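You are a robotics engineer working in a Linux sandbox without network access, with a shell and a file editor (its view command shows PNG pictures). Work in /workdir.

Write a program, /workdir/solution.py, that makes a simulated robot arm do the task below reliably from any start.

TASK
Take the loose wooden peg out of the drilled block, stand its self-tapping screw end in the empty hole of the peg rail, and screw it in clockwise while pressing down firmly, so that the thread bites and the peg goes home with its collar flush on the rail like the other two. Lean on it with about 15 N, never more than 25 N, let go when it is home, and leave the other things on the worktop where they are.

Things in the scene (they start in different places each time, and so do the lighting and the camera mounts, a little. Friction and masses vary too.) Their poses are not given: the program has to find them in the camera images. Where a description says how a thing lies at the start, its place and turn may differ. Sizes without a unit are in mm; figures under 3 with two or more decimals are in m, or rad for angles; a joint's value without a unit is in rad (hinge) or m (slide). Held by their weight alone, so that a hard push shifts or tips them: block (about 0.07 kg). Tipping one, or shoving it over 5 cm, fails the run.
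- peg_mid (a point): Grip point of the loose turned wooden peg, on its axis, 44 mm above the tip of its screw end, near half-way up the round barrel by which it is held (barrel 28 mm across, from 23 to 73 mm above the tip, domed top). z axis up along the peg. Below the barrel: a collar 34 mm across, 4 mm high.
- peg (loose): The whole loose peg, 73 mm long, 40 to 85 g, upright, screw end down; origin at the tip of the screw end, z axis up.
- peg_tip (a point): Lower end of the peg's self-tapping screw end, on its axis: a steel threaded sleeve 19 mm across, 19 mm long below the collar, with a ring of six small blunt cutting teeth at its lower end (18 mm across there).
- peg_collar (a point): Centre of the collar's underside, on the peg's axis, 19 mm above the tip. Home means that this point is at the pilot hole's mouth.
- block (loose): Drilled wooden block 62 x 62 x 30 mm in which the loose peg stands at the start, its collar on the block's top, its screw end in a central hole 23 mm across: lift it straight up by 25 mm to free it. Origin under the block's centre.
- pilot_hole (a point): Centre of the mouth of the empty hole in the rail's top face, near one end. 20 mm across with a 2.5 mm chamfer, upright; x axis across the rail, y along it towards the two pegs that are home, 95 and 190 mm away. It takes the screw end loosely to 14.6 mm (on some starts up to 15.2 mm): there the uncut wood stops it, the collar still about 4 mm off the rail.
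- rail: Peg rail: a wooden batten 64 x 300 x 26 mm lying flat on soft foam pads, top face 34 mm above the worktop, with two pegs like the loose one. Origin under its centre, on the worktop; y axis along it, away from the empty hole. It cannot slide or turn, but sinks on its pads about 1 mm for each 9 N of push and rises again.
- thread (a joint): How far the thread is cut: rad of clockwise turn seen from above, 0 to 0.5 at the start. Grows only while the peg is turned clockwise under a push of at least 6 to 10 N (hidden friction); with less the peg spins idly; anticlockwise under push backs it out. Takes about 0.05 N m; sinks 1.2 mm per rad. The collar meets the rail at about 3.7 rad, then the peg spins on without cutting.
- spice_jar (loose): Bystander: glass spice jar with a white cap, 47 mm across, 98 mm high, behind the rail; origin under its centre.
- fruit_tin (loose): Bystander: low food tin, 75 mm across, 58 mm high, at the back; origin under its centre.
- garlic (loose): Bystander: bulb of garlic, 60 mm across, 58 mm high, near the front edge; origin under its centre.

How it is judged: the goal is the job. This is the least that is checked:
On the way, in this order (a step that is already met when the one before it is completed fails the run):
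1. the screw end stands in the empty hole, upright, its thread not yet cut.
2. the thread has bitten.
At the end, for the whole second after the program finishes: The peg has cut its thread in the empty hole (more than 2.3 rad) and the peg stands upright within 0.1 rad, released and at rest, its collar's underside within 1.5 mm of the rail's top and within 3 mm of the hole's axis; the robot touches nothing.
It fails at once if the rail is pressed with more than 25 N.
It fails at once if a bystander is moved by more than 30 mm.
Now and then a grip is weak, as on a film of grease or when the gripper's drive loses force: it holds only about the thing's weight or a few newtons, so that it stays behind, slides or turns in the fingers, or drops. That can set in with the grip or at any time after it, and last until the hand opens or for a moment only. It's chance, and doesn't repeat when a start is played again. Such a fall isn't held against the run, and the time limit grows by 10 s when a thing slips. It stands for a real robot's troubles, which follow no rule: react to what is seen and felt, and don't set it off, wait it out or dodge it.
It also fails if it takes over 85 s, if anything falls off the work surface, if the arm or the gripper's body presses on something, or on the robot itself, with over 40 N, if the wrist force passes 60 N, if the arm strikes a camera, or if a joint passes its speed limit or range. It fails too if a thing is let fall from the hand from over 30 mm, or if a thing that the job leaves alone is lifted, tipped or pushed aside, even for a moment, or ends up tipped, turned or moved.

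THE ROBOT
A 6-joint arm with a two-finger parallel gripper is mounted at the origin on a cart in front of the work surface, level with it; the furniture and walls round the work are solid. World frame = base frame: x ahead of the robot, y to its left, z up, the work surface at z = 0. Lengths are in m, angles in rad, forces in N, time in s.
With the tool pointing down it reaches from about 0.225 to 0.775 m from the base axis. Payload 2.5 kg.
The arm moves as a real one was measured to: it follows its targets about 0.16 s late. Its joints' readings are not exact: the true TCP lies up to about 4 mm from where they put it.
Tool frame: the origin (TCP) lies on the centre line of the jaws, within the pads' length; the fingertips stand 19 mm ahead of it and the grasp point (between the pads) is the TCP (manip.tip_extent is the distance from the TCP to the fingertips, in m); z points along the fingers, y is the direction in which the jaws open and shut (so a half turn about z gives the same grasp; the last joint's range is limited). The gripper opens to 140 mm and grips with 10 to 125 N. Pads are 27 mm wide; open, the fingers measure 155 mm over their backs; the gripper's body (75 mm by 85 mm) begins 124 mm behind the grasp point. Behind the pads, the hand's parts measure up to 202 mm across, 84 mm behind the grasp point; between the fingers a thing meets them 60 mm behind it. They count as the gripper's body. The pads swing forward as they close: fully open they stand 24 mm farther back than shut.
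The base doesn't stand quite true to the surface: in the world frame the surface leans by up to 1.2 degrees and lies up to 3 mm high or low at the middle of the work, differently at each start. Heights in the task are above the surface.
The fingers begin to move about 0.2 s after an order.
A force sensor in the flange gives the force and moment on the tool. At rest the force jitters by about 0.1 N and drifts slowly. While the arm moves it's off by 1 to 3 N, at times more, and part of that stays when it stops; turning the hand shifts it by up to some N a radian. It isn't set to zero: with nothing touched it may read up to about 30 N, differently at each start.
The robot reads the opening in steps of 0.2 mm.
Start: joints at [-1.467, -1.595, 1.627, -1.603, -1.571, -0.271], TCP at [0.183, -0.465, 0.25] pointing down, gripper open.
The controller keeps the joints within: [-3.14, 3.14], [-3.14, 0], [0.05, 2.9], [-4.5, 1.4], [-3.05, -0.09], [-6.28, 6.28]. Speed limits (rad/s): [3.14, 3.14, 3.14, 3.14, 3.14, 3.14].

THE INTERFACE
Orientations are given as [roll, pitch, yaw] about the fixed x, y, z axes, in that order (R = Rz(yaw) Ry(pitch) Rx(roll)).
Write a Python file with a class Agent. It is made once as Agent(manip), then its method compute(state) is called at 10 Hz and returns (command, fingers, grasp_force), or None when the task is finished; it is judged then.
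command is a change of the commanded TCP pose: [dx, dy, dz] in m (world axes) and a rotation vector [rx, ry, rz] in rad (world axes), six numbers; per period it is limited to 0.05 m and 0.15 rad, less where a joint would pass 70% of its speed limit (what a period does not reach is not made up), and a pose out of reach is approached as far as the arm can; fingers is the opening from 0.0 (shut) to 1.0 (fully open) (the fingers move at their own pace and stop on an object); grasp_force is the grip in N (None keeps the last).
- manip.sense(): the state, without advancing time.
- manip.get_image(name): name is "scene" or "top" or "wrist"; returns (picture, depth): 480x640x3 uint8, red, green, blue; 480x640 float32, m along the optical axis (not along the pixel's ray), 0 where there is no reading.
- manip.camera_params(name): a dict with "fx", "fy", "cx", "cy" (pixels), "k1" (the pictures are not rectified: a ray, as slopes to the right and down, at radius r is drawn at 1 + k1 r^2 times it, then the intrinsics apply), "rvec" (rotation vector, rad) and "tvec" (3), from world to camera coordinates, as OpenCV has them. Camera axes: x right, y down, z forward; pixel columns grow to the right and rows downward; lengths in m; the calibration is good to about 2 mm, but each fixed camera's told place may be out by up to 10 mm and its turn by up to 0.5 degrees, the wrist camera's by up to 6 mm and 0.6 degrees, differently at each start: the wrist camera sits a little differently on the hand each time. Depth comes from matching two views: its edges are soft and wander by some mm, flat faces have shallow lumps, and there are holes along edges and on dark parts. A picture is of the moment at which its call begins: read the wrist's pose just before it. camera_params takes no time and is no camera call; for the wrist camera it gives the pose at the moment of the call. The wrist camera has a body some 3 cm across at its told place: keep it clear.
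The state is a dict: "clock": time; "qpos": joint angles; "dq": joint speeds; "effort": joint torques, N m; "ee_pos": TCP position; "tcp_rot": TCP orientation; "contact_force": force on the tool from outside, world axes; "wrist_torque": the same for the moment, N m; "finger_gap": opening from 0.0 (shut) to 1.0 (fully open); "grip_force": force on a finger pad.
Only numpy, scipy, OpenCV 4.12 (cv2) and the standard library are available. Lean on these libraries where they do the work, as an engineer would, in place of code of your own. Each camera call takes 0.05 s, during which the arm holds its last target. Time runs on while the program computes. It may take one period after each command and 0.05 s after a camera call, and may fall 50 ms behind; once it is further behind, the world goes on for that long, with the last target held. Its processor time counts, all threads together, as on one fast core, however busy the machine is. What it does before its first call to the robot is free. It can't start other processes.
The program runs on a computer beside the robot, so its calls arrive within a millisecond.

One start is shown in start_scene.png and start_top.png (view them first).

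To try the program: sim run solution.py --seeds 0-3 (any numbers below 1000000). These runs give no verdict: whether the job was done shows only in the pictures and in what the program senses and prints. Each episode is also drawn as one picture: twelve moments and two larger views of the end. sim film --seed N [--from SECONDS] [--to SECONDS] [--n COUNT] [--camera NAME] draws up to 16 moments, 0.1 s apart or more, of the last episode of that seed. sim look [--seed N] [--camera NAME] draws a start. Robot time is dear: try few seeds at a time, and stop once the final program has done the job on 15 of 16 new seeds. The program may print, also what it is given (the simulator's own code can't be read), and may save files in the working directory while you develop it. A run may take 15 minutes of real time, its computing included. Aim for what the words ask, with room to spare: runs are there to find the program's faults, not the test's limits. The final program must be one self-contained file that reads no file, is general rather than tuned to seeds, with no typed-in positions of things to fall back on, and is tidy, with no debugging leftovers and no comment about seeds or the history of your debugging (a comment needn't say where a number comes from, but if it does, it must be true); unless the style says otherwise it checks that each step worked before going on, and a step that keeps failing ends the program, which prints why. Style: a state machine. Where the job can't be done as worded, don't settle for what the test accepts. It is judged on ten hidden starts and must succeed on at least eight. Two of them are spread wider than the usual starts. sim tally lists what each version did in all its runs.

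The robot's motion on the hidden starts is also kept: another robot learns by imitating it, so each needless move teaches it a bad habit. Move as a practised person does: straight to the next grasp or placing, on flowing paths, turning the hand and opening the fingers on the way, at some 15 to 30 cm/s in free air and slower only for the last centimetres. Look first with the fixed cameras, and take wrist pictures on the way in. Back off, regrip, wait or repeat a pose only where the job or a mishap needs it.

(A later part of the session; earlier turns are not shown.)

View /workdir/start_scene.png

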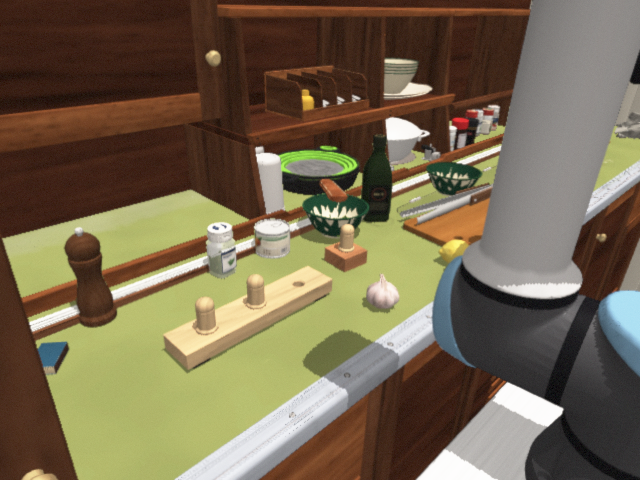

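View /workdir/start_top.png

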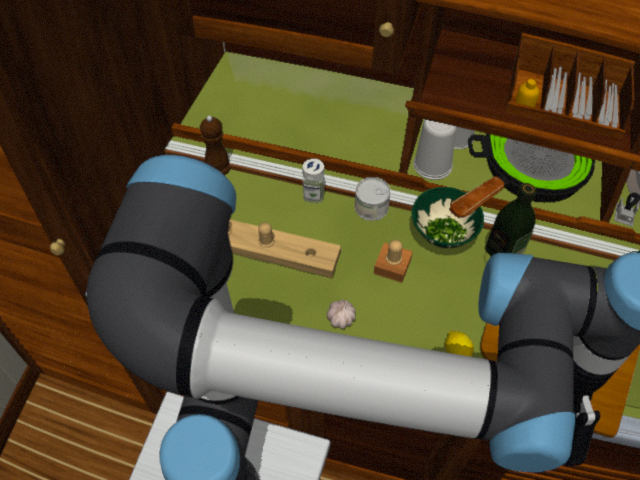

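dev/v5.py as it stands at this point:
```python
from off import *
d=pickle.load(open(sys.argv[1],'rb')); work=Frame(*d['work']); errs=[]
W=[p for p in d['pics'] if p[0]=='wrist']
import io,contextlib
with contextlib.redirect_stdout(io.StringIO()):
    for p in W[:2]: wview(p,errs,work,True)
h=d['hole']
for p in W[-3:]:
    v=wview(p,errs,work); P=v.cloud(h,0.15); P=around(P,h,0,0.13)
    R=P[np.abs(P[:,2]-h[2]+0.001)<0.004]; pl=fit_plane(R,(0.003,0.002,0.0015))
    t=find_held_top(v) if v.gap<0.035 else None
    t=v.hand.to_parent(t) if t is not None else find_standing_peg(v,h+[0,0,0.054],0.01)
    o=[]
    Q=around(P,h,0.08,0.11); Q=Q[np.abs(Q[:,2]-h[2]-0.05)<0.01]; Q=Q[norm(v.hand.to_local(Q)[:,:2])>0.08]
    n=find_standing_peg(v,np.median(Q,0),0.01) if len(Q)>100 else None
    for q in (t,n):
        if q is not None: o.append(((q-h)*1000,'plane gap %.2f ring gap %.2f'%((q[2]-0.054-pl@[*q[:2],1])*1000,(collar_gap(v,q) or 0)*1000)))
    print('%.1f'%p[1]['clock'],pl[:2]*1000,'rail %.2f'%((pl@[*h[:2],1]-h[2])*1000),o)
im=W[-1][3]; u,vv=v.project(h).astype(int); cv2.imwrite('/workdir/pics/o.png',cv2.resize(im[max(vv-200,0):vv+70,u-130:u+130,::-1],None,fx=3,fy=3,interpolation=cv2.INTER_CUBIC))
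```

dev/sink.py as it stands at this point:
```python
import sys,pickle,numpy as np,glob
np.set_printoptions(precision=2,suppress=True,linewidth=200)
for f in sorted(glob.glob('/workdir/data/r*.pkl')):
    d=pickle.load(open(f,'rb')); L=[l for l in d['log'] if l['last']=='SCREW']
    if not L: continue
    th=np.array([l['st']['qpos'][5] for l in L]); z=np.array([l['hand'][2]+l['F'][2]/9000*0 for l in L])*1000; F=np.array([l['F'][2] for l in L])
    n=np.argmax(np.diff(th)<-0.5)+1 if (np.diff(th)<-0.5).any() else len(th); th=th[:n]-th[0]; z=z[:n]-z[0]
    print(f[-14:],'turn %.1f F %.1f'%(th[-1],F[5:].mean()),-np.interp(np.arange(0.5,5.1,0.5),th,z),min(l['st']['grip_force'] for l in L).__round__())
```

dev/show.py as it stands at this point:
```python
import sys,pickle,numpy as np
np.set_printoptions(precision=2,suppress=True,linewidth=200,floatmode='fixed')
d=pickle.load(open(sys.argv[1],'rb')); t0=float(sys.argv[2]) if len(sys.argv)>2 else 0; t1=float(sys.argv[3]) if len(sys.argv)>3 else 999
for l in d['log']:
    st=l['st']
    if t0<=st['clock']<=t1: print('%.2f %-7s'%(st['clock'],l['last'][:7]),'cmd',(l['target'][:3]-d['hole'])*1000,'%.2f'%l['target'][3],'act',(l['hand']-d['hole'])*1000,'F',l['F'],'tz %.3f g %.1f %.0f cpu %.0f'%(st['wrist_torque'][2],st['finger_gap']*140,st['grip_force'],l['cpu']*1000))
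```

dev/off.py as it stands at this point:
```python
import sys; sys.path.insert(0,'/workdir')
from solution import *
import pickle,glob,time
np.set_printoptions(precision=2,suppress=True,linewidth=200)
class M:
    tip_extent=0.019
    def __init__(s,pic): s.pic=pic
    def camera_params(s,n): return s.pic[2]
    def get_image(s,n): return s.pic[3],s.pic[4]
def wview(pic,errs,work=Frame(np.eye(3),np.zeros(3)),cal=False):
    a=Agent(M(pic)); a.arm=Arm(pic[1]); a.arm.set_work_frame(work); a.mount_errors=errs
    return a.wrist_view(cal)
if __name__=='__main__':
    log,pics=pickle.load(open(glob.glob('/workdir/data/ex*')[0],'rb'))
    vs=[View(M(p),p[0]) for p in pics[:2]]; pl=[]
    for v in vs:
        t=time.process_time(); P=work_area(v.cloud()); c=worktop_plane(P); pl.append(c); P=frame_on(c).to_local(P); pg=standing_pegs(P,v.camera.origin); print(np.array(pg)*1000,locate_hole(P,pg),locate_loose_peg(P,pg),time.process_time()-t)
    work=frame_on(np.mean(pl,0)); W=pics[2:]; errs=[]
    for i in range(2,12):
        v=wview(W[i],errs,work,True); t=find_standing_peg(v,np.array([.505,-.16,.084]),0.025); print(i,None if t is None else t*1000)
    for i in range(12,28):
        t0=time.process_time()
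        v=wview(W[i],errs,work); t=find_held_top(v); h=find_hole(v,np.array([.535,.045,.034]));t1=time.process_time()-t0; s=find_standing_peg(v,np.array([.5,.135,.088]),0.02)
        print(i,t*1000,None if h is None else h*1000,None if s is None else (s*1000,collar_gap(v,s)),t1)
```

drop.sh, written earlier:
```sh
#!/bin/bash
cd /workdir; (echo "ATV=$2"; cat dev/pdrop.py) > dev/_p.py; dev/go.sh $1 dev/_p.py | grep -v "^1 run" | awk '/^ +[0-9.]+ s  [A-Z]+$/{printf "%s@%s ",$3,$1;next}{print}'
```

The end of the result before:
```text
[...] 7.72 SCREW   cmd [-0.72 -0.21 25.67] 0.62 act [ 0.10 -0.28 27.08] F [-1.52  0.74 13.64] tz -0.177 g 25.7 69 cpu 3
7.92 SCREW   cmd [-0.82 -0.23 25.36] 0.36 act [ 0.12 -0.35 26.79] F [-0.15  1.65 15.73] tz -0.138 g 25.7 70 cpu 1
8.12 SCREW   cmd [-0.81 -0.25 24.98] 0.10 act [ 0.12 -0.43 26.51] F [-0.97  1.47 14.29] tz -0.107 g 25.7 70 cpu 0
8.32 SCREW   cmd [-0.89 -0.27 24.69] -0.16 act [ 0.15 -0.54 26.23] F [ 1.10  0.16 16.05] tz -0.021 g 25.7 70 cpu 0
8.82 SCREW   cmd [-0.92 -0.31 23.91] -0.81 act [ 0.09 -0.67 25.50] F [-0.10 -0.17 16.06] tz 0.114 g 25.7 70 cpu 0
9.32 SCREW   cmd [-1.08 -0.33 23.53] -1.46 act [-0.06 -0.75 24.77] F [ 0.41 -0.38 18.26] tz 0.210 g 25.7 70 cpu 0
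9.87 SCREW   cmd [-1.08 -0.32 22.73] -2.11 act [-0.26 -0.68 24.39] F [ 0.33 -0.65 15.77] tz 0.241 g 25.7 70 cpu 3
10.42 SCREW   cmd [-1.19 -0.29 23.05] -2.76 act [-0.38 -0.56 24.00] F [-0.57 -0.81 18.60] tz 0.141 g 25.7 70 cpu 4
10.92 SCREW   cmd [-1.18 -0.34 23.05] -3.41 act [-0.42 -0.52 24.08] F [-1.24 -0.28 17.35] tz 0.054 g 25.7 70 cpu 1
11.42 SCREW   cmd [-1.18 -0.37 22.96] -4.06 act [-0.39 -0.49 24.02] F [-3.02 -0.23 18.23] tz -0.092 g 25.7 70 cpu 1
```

```bash
cd /workdir/dev; rm ../data/r*.pkl; ./drop.sh 30-32 1.0;  ./drop.sh 33 1.5; python3 -m pyflakes ../solution.py 2>&1 | head
```

```bash
cd /workdir; sed -n '/^# ---* geometry/,/^class State/p' solution.py | head -420
```

```text
seed 30: ran (39.87 s, 0.42 s of it while the program computed)
  peaks (forces smoothed over 0.04 s; joint_speed as a share of its limit): {'wrist_N': 17.75, 'joint_speed': 0.56}
  printed:
SURVEY@0.0 REACH@0.0 GRIP@2.8 CARRY@3.3       4.7 s  the peg has left the fingers
SEARCH@4.7 REACH@7.4 GRIP@10.8 SHIFT@11.3 SEARCH@15.3 REACH@17.9 GRIP@20.3 CARRY@20.8 INSERT@25.5      27.7 s  the peg stands in the hole but is badly held
REGRIP@27.7 GRIP@30.0 INSERT@30.5 SCREW@31.2      31.9 s  the grip does not carry the push
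REGRIP@31.9 GRIP@32.5 INSERT@33.0 SCREW@33.4 RELEASE@37.2      38.6 s  the peg is home, its collar 0.92 mm off the rail
    /workdir/data/r219993677.pkl
seed 31: ran (26.93 s, 0.23 s of it while the program computed)
  peaks (forces smoothed over 0.04 s; joint_speed as a share of its limit): {'wrist_N': 16.01, 'joint_speed': 0.54}
  printed:
SURVEY@0.0 REACH@0.0 GRIP@2.8 CARRY@3.3       4.7 s  the peg has left the fingers
SEARCH@4.7 REACH@7.0 GRIP@10.3 CARRY@10.8 INSERT@14.9      17.1 s  the peg stands in the hole but is badly held
REGRIP@17.1 GRIP@19.6 INSERT@20.1 SCREW@20.5 RELEASE@24.3      25.6 s  the peg is home, its collar 0.77 mm off the rail
    /workdir/data/r219889060.pkl
seed 32: ran (27.02 s, 0.27 s of it while the program computed)
  peaks (forces smoothed over 0.04 s; joint_speed as a share of its limit): {'wrist_N': 15.44, 'joint_speed': 0.59}
  printed:
SURVEY@0.0 REACH@0.0 GRIP@2.6 CARRY@3.1       4.5 s  the peg has left the fingers
SEARCH@4.5 REACH@7.2 GRIP@9.8 CARRY@10.3 INSERT@15.0      16.9 s  the peg stands in the hole but is badly held
REGRIP@16.9 GRIP@19.2 INSERT@19.7 SCREW@20.1 RELEASE@24.4      25.7 s  the peg is home, its collar 1.24 mm off the rail
    /workdir/data/r219911547.pkl
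seed 30 drawn, picture: /workdir/pics/film_83_30.png
seed 31 drawn, picture: /workdir/pics/film_83_31.png
seed 32 drawn, picture: /workdir/pics/film_83_32.png
3 run
seed 33: ran (35.78 s, 0.33 s of it while the program computed)
  peaks (forces smoothed over 0.04 s; joint_speed as a share of its limit): {'wrist_N': 16.22, 'joint_speed': 0.48}
  printed:
SURVEY@0.0 REACH@0.0 GRIP@2.8 CARRY@3.3       5.2 s  the peg has left the fingers
SEARCH@5.2 REACH@7.6 GRIP@10.9 SHIFT@11.4 SEARCH@13.9 REACH@16.5 GRIP@18.9 CARRY@19.4 INSERT@23.2      25.3 s  the peg stands in the hole but is badly held
REGRIP@25.3 GRIP@28.1 INSERT@28.6 SCREW@29.0 RELEASE@33.1      34.5 s  the peg is home, its collar 0.94 mm off the rail
    /workdir/data/r220172082.pkl
seed 33 drawn, picture: /workdir/pics/film_84_33.png
```

```text
# ---------------------------------------------------------------- geometry

def norm(v):
    return np.linalg.norm(v, axis=-1)


def limited(v, size):
    return v * min(1.0, size / max(norm(v), 1e-12))


def hand_rotation(pose):
    return Rotation.from_euler("xyz", pose[..., :2:-1] + [np.pi, 0.0, 0.0])


def make_pose(position, yaw, pitch=0.0):
    return np.r_[position, yaw, pitch, 0.0]


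def heading(vector):
    return np.arctan2(vector[1], vector[0])


def towards(angle):
    return np.array([np.cos(angle), np.sin(angle), 0.0])


def nearest_turn(angle, reference):
    return reference + (angle - reference + np.pi) % (2 * np.pi) - np.pi


def handy_yaw(angle, present):
    """The same yaw, by whole turns near the present one and well within the wrist's range."""
    return nearest_turn(angle, np.clip(present, -1.5, 1.5))


def tip_of(peg):
    return peg.top + PEG_LENGTH * peg.axis


def raised(pose, height):
    return pose + make_pose(height * UP, 0.0)


class Frame:
    """A rigid frame, given in its parent frame."""

    def __init__(self, rot, origin):
        self.rot, self.origin = rot, origin

    def to_parent(self, points):
        return points @ self.rot.T + self.origin

    def to_local(self, points):
        return (points - self.origin) @ self.rot

    def times(self, other):
        return Frame(self.rot @ other.rot, self.to_parent(other.origin))

    def inverse(self):
        return Frame(self.rot.T, -self.origin @ self.rot)


def is_upright(peg):
    return peg.axis[2] < -0.99


def is_in_line(held):
    """Whether a held peg points along the fingers."""
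    return held.axis[2] > 0.999


def off_peg(points, peg):
    """The distance of points from the peg's centre line."""
    along = np.clip((points - peg.top) @ peg.axis, 0.008, PEG_LENGTH - 0.008)
    return norm(points - peg.top - along[:, None] * peg.axis)


def hand_frame(pose):
    return Frame(hand_rotation(pose).as_matrix(), pose[:3])


def moved(peg, frame):
    """A peg given in a frame, as seen from that frame's parent."""
    return Peg(frame.to_parent(peg.top), frame.rot @ peg.axis)


def fit_plane(points, tolerances):
    """Coefficients (a, b, c) of the dominant near-level plane z = ax + by + c."""
    design = np.c_[points[:, :2], np.ones(len(points))]
    plane = np.array([0.0, 0.0, np.median(points[:, 2])])
    for tolerance in tolerances:
        near = np.abs(design @ plane - points[:, 2]) < tolerance
        plane = np.linalg.lstsq(design[near], points[near, 2], rcond=None)[0]
    return plane


def around(points, centre, inner, outer):
    """The points in an upright ring about a centre."""
    radius = norm(points[:, :2] - centre[:2])
    return points[(radius >= inner) & (radius < outer)]


def clusters(points, cell, min_points):
    """Groups of points that hang together when seen from above."""
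    if len(points) == 0:
        return []
    index = tuple(((points[:, :2] - points[:, :2].min(0)) / cell).astype(int).T)
    count = np.zeros([i.max() + 1 for i in index], int)
    np.add.at(count, index, 1)
    labels = ndimage.label(count >= 2, np.ones((3, 3)))[0][index]
    sizes = np.bincount(labels)
    return [points[labels == i] for i in range(1, len(sizes)) if sizes[i] >= min_points]


# -------------------------------------------------------------- perception

class View:
    """A picture with its depth, its lens and the camera's frame."""

    def __init__(self, manip, name):
        lens = manip.camera_params(name)
        self.colour, self.depth = manip.get_image(name)
        self.focal = np.array([lens["fx"], lens["fy"]])
        self.centre = np.array([lens["cx"], lens["cy"]])
        self.k1 = lens["k1"]
        self.camera = Frame(Rotation.from_rotvec(lens["rvec"]).as_matrix(),
                            np.asarray(lens["tvec"])).inverse()

    def project(self, points, camera=None):
        local = (camera or self.camera).to_local(points)
        slope = local[..., :2] / local[..., 2:]
        bulge = 1 + self.k1 * np.sum(slope ** 2, axis=-1, keepdims=True)
        return slope * bulge * self.focal + self.centre

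    def lift(self, pixels, depth):
        matrix = np.c_[np.r_[np.diag(self.focal), [[0, 0]]], np.r_[self.centre, 1]]
        slope = cv2.undistortPoints(pixels.astype(np.float32)[:, None], matrix,
                                    np.array([self.k1, 0, 0, 0]))[:, 0]
        return self.camera.to_parent(np.c_[slope * depth[:, None], depth])

    def unsmeared_depth(self):
        """The depth without the false points that trail from the edges of near things."""
        window = np.ones((9, 9), np.uint8)
        nearest = cv2.erode(np.where(self.depth > 0, self.depth, FARTHEST), window)
        return np.where(cv2.dilate(self.depth, window) - nearest > 0.08, 0, self.depth)

    def cloud(self, centre=None, radius=None, stride=1, unsmeared=False):
        """Measured points: all of them, or those drawn near a given ball."""
        low, high = np.zeros(2, int), np.array(self.depth.shape[::-1])
        if centre is not None:
            reach = 1.2 * radius * self.focal / max(self.camera.to_local(centre)[2], 0.05)
            low, high = (np.clip(self.project(centre) + side * reach, 0, high).astype(int)
                         for side in (-1, 1))
        depth = self.unsmeared_depth() if unsmeared else self.depth
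        depth = depth[low[1]:high[1]:stride, low[0]:high[0]:stride]
        rows, cols = np.nonzero((depth > 0) & (depth < FARTHEST))
        if len(rows) == 0:
            return np.zeros((0, 3))
        return self.lift(low + stride * np.c_[cols, rows], depth[rows, cols])

    def grey(self):
        return cv2.cvtColor(self.colour, cv2.COLOR_RGB2GRAY).astype(np.float32)


def work_area(points):
    """The points within the arm's reach ahead, at about worktop height."""
    points = around(points, np.zeros(2), 0.25, 0.80)
    return points[(points[:, 0] > 0.2) & (np.abs(points[:, 2] - 0.09) < 0.13)]


def worktop_plane(points):
    return fit_plane(points[np.abs(points[:, 2]) < 0.025][::10],
                     (0.012, 0.008, 0.005, 0.003, 0.003))


def frame_on(plane):
    tilt = Rotation.align_vectors([[-plane[0], -plane[1], 1.0]], [UP])[0]
    return Frame(tilt.as_matrix(), plane[2] * UP)


def level_share(points, centre, inner, outer, height):
    """The share of the points in a ring that lie at a given height."""
    ring = around(points, centre, inner, outer)
    return np.mean(np.abs(ring[:, 2] - height) < 0.008) if len(ring) >= 10 else 0.0


def standing_pegs(points, camera):
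    """Places of slim posts as high as a peg, in a fixed camera's points."""
    places = []
    for group in clusters(points[points[:, 2] > 0.062], 0.004, 25):
        place = np.median(group[:, :2], axis=0)
        slim = np.percentile(norm(group[:, :2] - place), 80) < 0.017
        if slim and 0.072 < np.percentile(group[:, 2], 97) < 0.098:
            # Only the near side is seen: the axis lies a little behind it.
            places.append(place + limited(place - camera[:2], 0.006))
    return places


def locate_hole(points, pegs):
    """The empty hole: on the rail, next in line after two pegs that are home."""
    best, best_share = None, 0.5
    for near in pegs:
        for far in pegs:
            if abs(norm(near - far) - PEG_SPACING) > 0.012:
                continue
            hole = near + limited(2 * (near - far), PEG_SPACING)
            share = min(level_share(points, place, 0.0, 0.02, RAIL_TOP)
                        for place in ((near + far) / 2, (near + hole) / 2, hole))
            if share > best_share:
                best, best_share = np.r_[hole, RAIL_TOP], share
    return best


def locate_loose_peg(points, pegs):
    """The top of the peg that stands on a small block with bare worktop round it."""
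    best, best_share = None, 0.25
    for place in pegs:
        ring = around(points, place, 0.050, 0.070)
        share = level_share(points, place, 0.018, 0.032, BLOCK_TOP) * (
            np.mean(ring[:, 2] < 0.012) if len(ring) else 0.0)
        on_rail = any(abs(norm(other - place) - PEG_SPACING) < 0.012
                      and level_share(points, (other + place) / 2, 0.0, 0.02, RAIL_TOP) > 0.6
                      for other in pegs)
        if share > best_share and not on_rail:
            best, best_share = np.r_[place, BLOCK_TOP + PEG_ABOVE_SEAT], share
    return best


def fit_dome(points):
    """The summit of the peg's domed top, if it is the highest of these points."""
    if len(points) < 100:
        return None
    level = np.sort(points[:, 2])[-50]
    top = np.r_[np.median(points[points[:, 2] > level - 0.004, :2], axis=0), level]
    for _ in range(3):
        cap = around(points, top, 0.0, 0.0105) - top
        cap = cap[np.abs(cap[:, 2] + 0.001) < 0.005]
        if len(cap) < 150:
            return None
        design = np.c_[cap[:, :2] / DOME_CURVE, np.ones(len(cap))]
        flattened = cap[:, 2] + norm(cap[:, :2]) ** 2 / (2 * DOME_CURVE)
        step = np.linalg.lstsq(design, flattened, rcond=None)[0]
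        top = top + step
    good = norm(step) < 0.001 and np.std(design @ step - flattened) < 0.0015
    return top if good else None


def find_standing_peg(view, guess, reach):
    """The top of an upright peg near a guess, from a wrist picture."""
    points = around(view.cloud(guess, reach + 0.015), guess, 0.0, reach + 0.015)
    in_hand_frame = view.hand.to_local(points)
    fingers = ((in_hand_frame[:, 2] < 0.028) & (np.abs(in_hand_frame[:, 0]) < 0.025)
               & (np.abs(in_hand_frame[:, 1]) > view.gap / 2 - 0.006))
    return fit_dome(points[~fingers & (np.abs(points[:, 2] - guess[2]) < 0.022)])


def find_held_top(view):
    """The top of the peg between the pads, in the hand's frame."""
    flip = np.array([1.0, -1.0, -1.0])
    points = view.hand.to_local(view.cloud(view.hand.origin, 0.035)) * flip
    between = np.all(np.abs(points - [0, 0, 0.012]) < [0.022, 0.009, 0.032], axis=1)
    top = fit_dome(points[between])
    return None if top is None else top * flip


def outline_distances(cell, half):
    """Signed distance to the peg's surface on a grid of (radius, distance from the top)."""
    section = np.r_[PEG_OUTLINE, PEG_OUTLINE[::-1] * [1, -1]]
    solid = np.zeros((2 * half, 2 * half), np.uint8)
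    cv2.fillPoly(solid, [np.round(section / cell + half).astype(np.int32)], 1)
    return cell * (ndimage.distance_transform_edt(1 - solid)
                   - ndimage.distance_transform_edt(solid))


OUTLINE_CELL, OUTLINE_HALF = 0.00025, 480
OUTLINE_DISTANCES = outline_distances(OUTLINE_CELL, OUTLINE_HALF)


def fit_peg(points, guesses):
    """The peg, at any slant, that explains most of the points, from several starts."""
    if len(points) < 150:
        return None
    points = points[::len(points) // 600 + 1]

    def unpack(x):
        axis = x[3:] / norm(x[3:])
        return Peg(x[:3] - axis * PEG_LENGTH / 2, axis)

    def distances(x):
        peg = unpack(x)
        along = (points - peg.top) @ peg.axis
        radius = norm(points - peg.top - along[:, None] * peg.axis)
        index = np.array([radius, along]) / OUTLINE_CELL + OUTLINE_HALF
        return ndimage.map_coordinates(OUTLINE_DISTANCES, index, order=1, mode="nearest")

    best, best_count = None, 50
    for guess in guesses:
        x = np.r_[guess.top + guess.axis * PEG_LENGTH / 2, 0.03 * guess.axis]
        for softness in (0.004, 0.001):
            x = least_squares(distances, x, loss="arctan", f_scale=softness, x_scale=0.005,
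                              max_nfev=15).x
        misfit = np.abs(distances(x))
        count = np.sum(misfit < 0.001)
        # A thing of another shape leaves many points close to the outline but not on it.
        if count > max(best_count, 0.55 * np.sum(misfit < 0.005)):
            best, best_count = unpack(x), count
    return best


def find_slanted_held_peg(view, guess):
    """The peg that lies at a slant between the pads, in the hand's frame."""
    points = view.hand.to_local(view.cloud(view.hand.origin, 0.07))
    peg = fit_peg(points[np.all(np.abs(points) < [0.065, 0.011, 0.065], axis=1)], [guess])
    return peg if peg is not None and abs(peg.axis[1]) < 0.1 else None


def find_stray_peg(view, guess):
    """A peg that lies, leans or stands near a guess, from a wrist picture.

    Returns the peg or None, the worktop's height there and the points of other things.
    """
    points = around(view.cloud(guess, 0.12, stride=2, unsmeared=True), guess, 0.0, 0.12)
    points = points[(view.hand.to_local(points)[:, 2] > 0.04) & (points[:, 2] > -0.02)]
    if len(points) < 1000:
        return None, None, None
    floor = np.median(points[points[:, 2] < np.percentile(points[:, 2], 20) + 0.004, 2])
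    points = points[points[:, 2] > floor + 0.008]
    near = around(points, guess, 0.0, 0.03)
    if len(near) < 50:
        return None, None, None
    summit = np.percentile(near[:, 2], 90)
    crest = min(summit, guess[2] + 0.015)
    middle = np.r_[near[near[:, 2] > crest - 0.01, :2].mean(axis=0), crest - 0.014]
    starts = [Peg(middle - 0.03 * axis, axis) for axis in map(towards, np.arange(8) * np.pi / 4)]
    starts.append(Peg(np.r_[middle[:2], summit], -UP))
    peg = fit_peg(around(points[points[:, 2] > crest - 0.02], middle, 0.0, 0.055), starts)
    if peg is None:
        return None, None, None
    if peg.axis[2] < -0.97:
        peg = Peg(peg.top, -UP)
    return peg, floor, points[off_peg(points, peg) > 0.020]


def find_newcomer(before, after, hand):
    """The middle of the largest low thing that a fixed camera did not see before."""
    rows, cols = np.nonzero((after.depth > 0) & (before.depth - after.depth > 0.012))
    if len(rows) == 0:
        return None
    points = after.lift(np.c_[cols, rows], after.depth[rows, cols])
    low = np.zeros(after.depth.shape, np.uint8)
    low[rows, cols] = (points[:, 2] > 0.008) & (points[:, 2] < min(0.11, hand[2] - 0.035))
    solid = cv2.morphologyEx(low, cv2.MORPH_OPEN, np.ones((5, 5)))[rows, cols] > 0
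    groups = clusters(work_area(points[solid]), 0.006, 50)
    return np.median(max(groups, key=len), axis=0) if groups else None


def collar_gap(view, top):
    """How far the collar of the peg with this top is off the rail."""
    seat = top - PEG_ABOVE_SEAT * UP
    points = around(view.cloud(seat, 0.055), top, 0.021, 0.055) - seat
    points = points[np.abs(points[:, 2] + 0.008) < 0.014]
    return -fit_plane(points, (0.003, 0.002, 0.0015))[2] if len(points) > 500 else None


def find_hole(view, guess):
    """The centre of the hole's mouth, as a pit in depth, which motion does not blur."""
    points = around(view.cloud(guess, 0.05, stride=2), guess, 0.0, 0.05)
    points = points[np.abs(points[:, 2] - guess[2]) < 0.012]
    if len(points) < 400:
        return None
    plane = fit_plane(points, (0.004, 0.002, 0.0015))

    def grid(half, cell):
        ticks = np.arange(-half, half + 1) * cell
        return np.stack(np.meshgrid(ticks, ticks, indexing="ij"), axis=-1)

    def on_rail(xy):
        return np.concatenate([xy, (xy @ plane[:2] + plane[2])[..., None]], axis=-1)

    def seen_beyond(places):
        """How much farther than these places the camera sees; NaN without a reading."""
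        pixels = view.project(places).astype(np.float32)
        depth = cv2.remap(view.depth, pixels, None, cv2.INTER_NEAREST)
        return np.where(depth > 0, depth, np.nan) - view.camera.to_local(places)[..., 2]

    def share(mask, region):
        return cv2.filter2D(mask.astype(np.float32), -1, region / region.sum(),
                            borderType=cv2.BORDER_CONSTANT)

    places = on_rail(guess[:2] + grid(50, 0.001))
    sunk, radius = seen_beyond(places), norm(grid(20, 0.001))
    pit = share(sunk > 0.003, radius < BORE_RADIUS)
    rim = share(np.abs(sunk) < 0.003, (radius > BORE_RADIUS + CHAMFER) & (radius < 0.018))
    best = np.unravel_index(np.argmax(pit + rim), pit.shape)
    if pit[best] < 0.8 or rim[best] < 0.85:
        return None
    # The middle of the opening at the foot of the chamfer.
    places = on_rail(places[best][:2] + grid(32, 0.0005)) - CHAMFER * UP
    hole = on_rail(places[seen_beyond(places) > 0.0][:, :2].mean(axis=0))
    # The rail is level: a slope in the picture is the camera's own tilt, undone about the hand.
    return hole - np.r_[plane[:2], 0.0] * (view.hand.origin - hole)[2]


def find_fingertip(grey, guess, side):
    """Column of a dark fingertip's inner edge and row of its end.

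    side is +1 for the finger on the right of the picture, -1 for the left one.
    """
    half = 36
    u, v = np.round(guess).astype(int)
    patch = grey[v - half:v + half + 1, u - half:u + half + 1][:, ::side]
    dim = np.minimum(patch, np.percentile(patch, 3) + 35)

    def box(rows, cols):
        kernel = np.zeros((25, 25), np.float32)
        kernel[12 + rows[0]:12 + rows[1], 12 + cols[0]:12 + cols[1]] = 1
        return cv2.filter2D(dim, -1, kernel / kernel.sum())

    score = (np.minimum(box((-4, 0), (0, 9)), box((0, 12), (-4, 0)))
             - box((0, 12), (0, 9)))[12:-12, 12:-12]
```

```bash
cd /workdir/dev; python3 v5.py ../data/r219911547.pkl; python3 sink.py; python3 show.py ../data/r219993677.pkl 30.4 32.3 | cut -c1-135; python3 show.py ../data/r219911547.pkl 20 25 | awk 'NR%4==0'| cut -c1-135; cat > v10.py <<'E'
from off import *
rng=np.random.default_rng(0)
for f in sorted(glob.glob('../data/r*.pkl')):
    d=pickle.load(open(f,'rb')); work=Frame(*d['work'])
    W=[p for p in d['pics'] if p[0]=='wrist' and 0.055<p[1]['finger_gap']*.14<0.065]
    for k in (1,0.4,0.25):
        o=[]
        for p in W[:4]:
            im=np.clip(p[3]*k+(k<1)*rng.normal(0,2,p[3].shape),0,255).astype(np.uint8); e=[]; wview((*p[:3],im,p[4]),e,work,True); o.append(e[0]*1000 if e else None)
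        print(f[-13:],k,*o)
E
python3 v10.py
```

```text
20.1 [4.55 0.73] rail -1.33 [(array([-0.04, -0.75, 55.61]), 'plane gap 2.94 ring gap 2.98')]
22.8 [-1.7   1.27] rail -1.54 [(array([-0.07, -0.92, 52.7 ]), 'plane gap 0.25 ring gap 0.26'), (array([12.74, 94.04, 52.84]), 'plane gap 0.29 ring gap 0.30')]
24.7 [6.9  7.44] rail 0.13 [(array([-0.59, -0.87, 55.35]), 'plane gap 1.23 ring gap 1.24')]
r219889060.pkl turn 4.3 F 15.2 [1.15 1.84 2.44 2.97 3.28 3.29 3.31 3.34 3.33 3.33] 69
r219911547.pkl turn 4.6 F 14.3 [0.95 2.68 3.76 4.34 4.91 4.99 5.04 5.09 5.14 5.13] 68
r219993677.pkl turn 5.0 F 15.8 [-1.56 -2.21 -1.51 -0.76 -0.16  0.11  0.03  0.04  0.03  0.03] 6
r220172082.pkl turn 4.7 F 15.5 [0.94 1.6  2.21 2.85 3.48 3.67 3.67 3.68 3.68 3.68] 69
30.42 GRIP    cmd [ 0.48  0.25 29.50] 4.18 act [ 0.48  0.25 29.50] F [-0.05 -0.04  0.15] tz -0.102 g 37.7 0 cpu 0
30.52 INSERT  cmd [ 0.43  0.25 28.10] 4.18 act [ 0.57  0.20 29.57] F [0.23 0.11 1.31] tz -0.114 g 25.7 68 cpu 1
30.62 INSERT  cmd [ 0.40  0.25 26.70] 4.18 act [ 0.59  0.19 29.48] F [-0.07 -0.42  1.50] tz -0.125 g 25.7 68 cpu 2
30.72 INSERT  cmd [ 0.26  0.25 26.30] 4.18 act [ 0.71  0.14 28.81] F [-0.17 -0.10  4.76] tz -0.113 g 25.7 69 cpu 0
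30.82 INSERT  cmd [ 0.36  0.25 24.90] 4.18 act [ 0.53  0.17 27.58] F [ 0.12 -0.57  0.23] tz -0.088 g 27.8 3 cpu 0
30.92 INSERT  cmd [ 0.34  0.25 23.78] 4.18 act [ 0.46  0.18 26.70] F [0.09 0.33 2.30] tz -0.117 g 28.0 2 cpu 1
31.02 INSERT  cmd [ 0.14  0.26 23.68] 4.18 act [ 0.60  0.17 25.82] F [-0.73  1.01  6.90] tz -0.101 g 28.1 4 cpu 0
31.12 INSERT  cmd [-0.08  0.26 23.52] 4.18 act [ 0.84  0.09 25.05] F [-0.02  0.47 10.45] tz -0.089 g 28.9 5 cpu 2
31.22 SCREW   cmd [-0.29  0.28 23.36] 4.14 act [ 0.89  0.05 24.68] F [ 0.13  0.54 12.30] tz -0.085 g 29.2 6 cpu 95
31.37 SCREW   cmd [-0.46  0.31 23.12] 4.06 act [ 0.81  0.04 24.49] F [ 0.05  0.41 12.99] tz -0.075 g 29.2 7 cpu 0
31.47 SCREW   cmd [-0.60  0.37 22.88] 3.94 act [ 0.70  0.01 24.38] F [ 0.34  0.52 13.51] tz -0.063 g 29.3 7 cpu 0
31.57 SCREW   cmd [-0.75  0.45 22.73] 3.81 act [ 0.60  0.02 24.23] F [ 0.63  0.46 14.50] tz -0.067 g 29.3 7 cpu 3
31.67 SCREW   cmd [-0.84  0.53 22.56] 3.68 act [ 0.51  0.05 24.08] F [ 0.51  0.72 14.58] tz -0.052 g 29.6 7 cpu 6
31.77 SCREW   cmd [-0.98  0.61 22.41] 3.55 act [ 0.39  0.11 23.92] F [ 1.00 -0.23 16.47] tz -0.017 g 30.4 7 cpu 0
31.87 REGRIP  cmd [ 0.16  0.61 25.22] 3.55 act [ 0.24  0.21 23.73] F [-1.50  2.08 12.64] tz 0.003 g 32.1 8 cpu 3
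31.97 REGRIP  cmd [ 0.16  0.61 25.22] 3.55 act [-0.80  0.57 22.90] F [ 1.27 -0.51 -0.34] tz 0.025 g 37.2 0 cpu 0
32.07 REGRIP  cmd [ 0.16  0.61 25.22] 3.55 act [-0.33  0.60 24.04] F [ 0.92 -0.09 -0.53] tz 0.040 g 28.0 69 cpu 0
32.17 REGRIP  cmd [ 0.93  0.62 27.87] 3.55 act [ 0.03  0.60 24.85] F [ 1.16 -0.43  0.05] tz 0.049 g 50.3 0 cpu 55
20.42 SCREW   cmd [-0.45 -0.32 26.32] 3.84 act [ 0.41 -0.35 27.73] F [ 0.63 -0.55 13.91] tz 0.069 g 25.7 69 cpu 0
20.82 SCREW   cmd [-0.35 -0.65 25.53] 3.32 act [ 0.40 -0.59 26.97] F [-1.47  2.54 13.59] tz 0.046 g 25.7 69 cpu 1
21.22 SCREW   cmd [-0.10 -0.79 24.12] 3.12 act [ 0.46 -0.88 25.39] F [-1.14  2.01 11.88] tz 0.003 g 25.8 69 cpu 1
21.62 SCREW   cmd [-0.44 -1.12 23.27] 2.64 act [ 0.55 -1.02 24.57] F [-0.06  3.15 15.16] tz 0.011 g 25.8 69 cpu 0
22.02 SCREW   cmd [-0.76 -1.39 22.62] 2.12 act [ 0.26 -1.30 23.93] F [-1.06  3.82 15.36] tz -0.028 g 25.8 69 cpu 0
22.42 SCREW   cmd [-1.10 -1.49 21.98] 1.60 act [ 0.01 -1.47 23.35] F [ 0.77  4.73 14.79] tz -0.053 g 25.8 69 cpu 0
22.82 SCREW   cmd [-1.48 -1.42 22.03] 1.08 act [-0.30 -1.51 23.01] F [ 2.85  4.28 15.81] tz -0.018 g 25.8 69 cpu 73
23.27 SCREW   cmd [-1.66 -1.20 21.95] 0.56 act [-0.59 -1.33 22.98] F [ 3.30  2.39 14.68] tz 0.008 g 25.8 69 cpu 0
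23.67 SCREW   cmd [-1.74 -0.89 21.83] 0.04 act [-0.76 -1.10 22.96] F [ 2.35  1.49 14.13] tz 0.037 g 25.8 69 cpu 1
24.07 SCREW   cmd [-1.71 -0.57 21.81] -0.48 act [-0.71 -0.84 22.88] F [ 2.23  1.50 14.90] tz 0.084 g 25.8 69 cpu 0
24.47 RELEASE cmd [-0.53 -0.46 25.12] -0.65 act [-0.62 -0.60 23.11] F [ 2.43  1.30 12.61] tz 0.076 g 25.8 69 cpu 0
24.92 RELEASE cmd [-0.53 -0.46 52.10] -0.65 act [-0.68 -0.43 27.53] F [ 2.51 -0.83 -0.18] tz 0.056 g 60.0 0 cpu 0
219889060.pkl 1 [-2.06 -5.58  0.36 -9.82] [-2.09 -5.57  0.29 -8.77] [-2.08 -5.57  0.29 -8.31] [ -2.1   -5.62   0.81 -10.78]
219889060.pkl 0.4 [-2.04 -5.58  0.35 -9.98] [-2.11 -5.56  0.37 -8.89] [-2.09 -5.57  0.29 -7.93] [ -2.11  -5.61   0.81 -10.48]
219889060.pkl 0.25 [-2.04 -5.58  0.36 -9.92] [-2.1  -5.55  0.41 -8.03] [-2.05 -5.59  0.25 -9.38] [ -2.11  -5.61   0.89 -10.69]
219911547.pkl 1 [ 0.47  0.6   2.71 -6.86] [ 0.48  0.62  2.55 -6.67] [ 0.59  0.55  1.27 -3.44] [ 0.49  0.56  2.75 -8.43]
219911547.pkl 0.4 [ 0.47  0.6   2.71 -7.14] [ 0.44  0.62  2.66 -6.33] [ 0.55  0.56  1.44 -3.51] [ 0.49  0.56  2.73 -8.65]
219911547.pkl 0.25 [ 0.44  0.58  2.85 -6.87] [ 0.42  0.62  2.74 -6.66] [ 0.54  0.55  1.43 -3.1 ] [ 0.46  0.56  2.82 -8.77]
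219993677.pkl 1 [ 3.3  -0.06 -2.58  3.6 ] [ 3.25 -0.02 -2.65  5.2 ] [ 3.25 -0.01 -2.66  5.24] [ 3.22 -0.03 -2.57  4.68]
219993677.pkl 0.4 [ 3.27 -0.06 -2.44  3.8 ] [ 3.22 -0.01 -2.5   5.38] [ 3.24 -0.01 -2.58  4.84] [ 3.22 -0.03 -2.56  4.41]
219993677.pkl 0.25 [ 3.29 -0.06 -2.49  3.47] [ 3.22  0.   -2.64  5.99] [ 3.23 -0.   -2.52  5.06] [ 3.18 -0.01 -2.49  5.04]
220172082.pkl 1 [-4.98 -0.45 -0.53 -8.48] [-4.98 -0.44 -0.53 -8.45] [-4.98 -0.44 -0.53 -8.64] [-5.02 -0.44 -0.53 -7.91]
220172082.pkl 0.4 [-4.98 -0.44 -0.54 -8.22] [-4.99 -0.44 -0.53 -8.48] [-4.99 -0.44 -0.52 -8.51] [-5.02 -0.44 -0.54 -7.88]
220172082.pkl 0.25 [-5.   -0.45 -0.53 -8.58] [-5.   -0.44 -0.53 -8.62] [-4.99 -0.44 -0.53 -8.35] [-5.02 -0.44 -0.54 -7.89]
```

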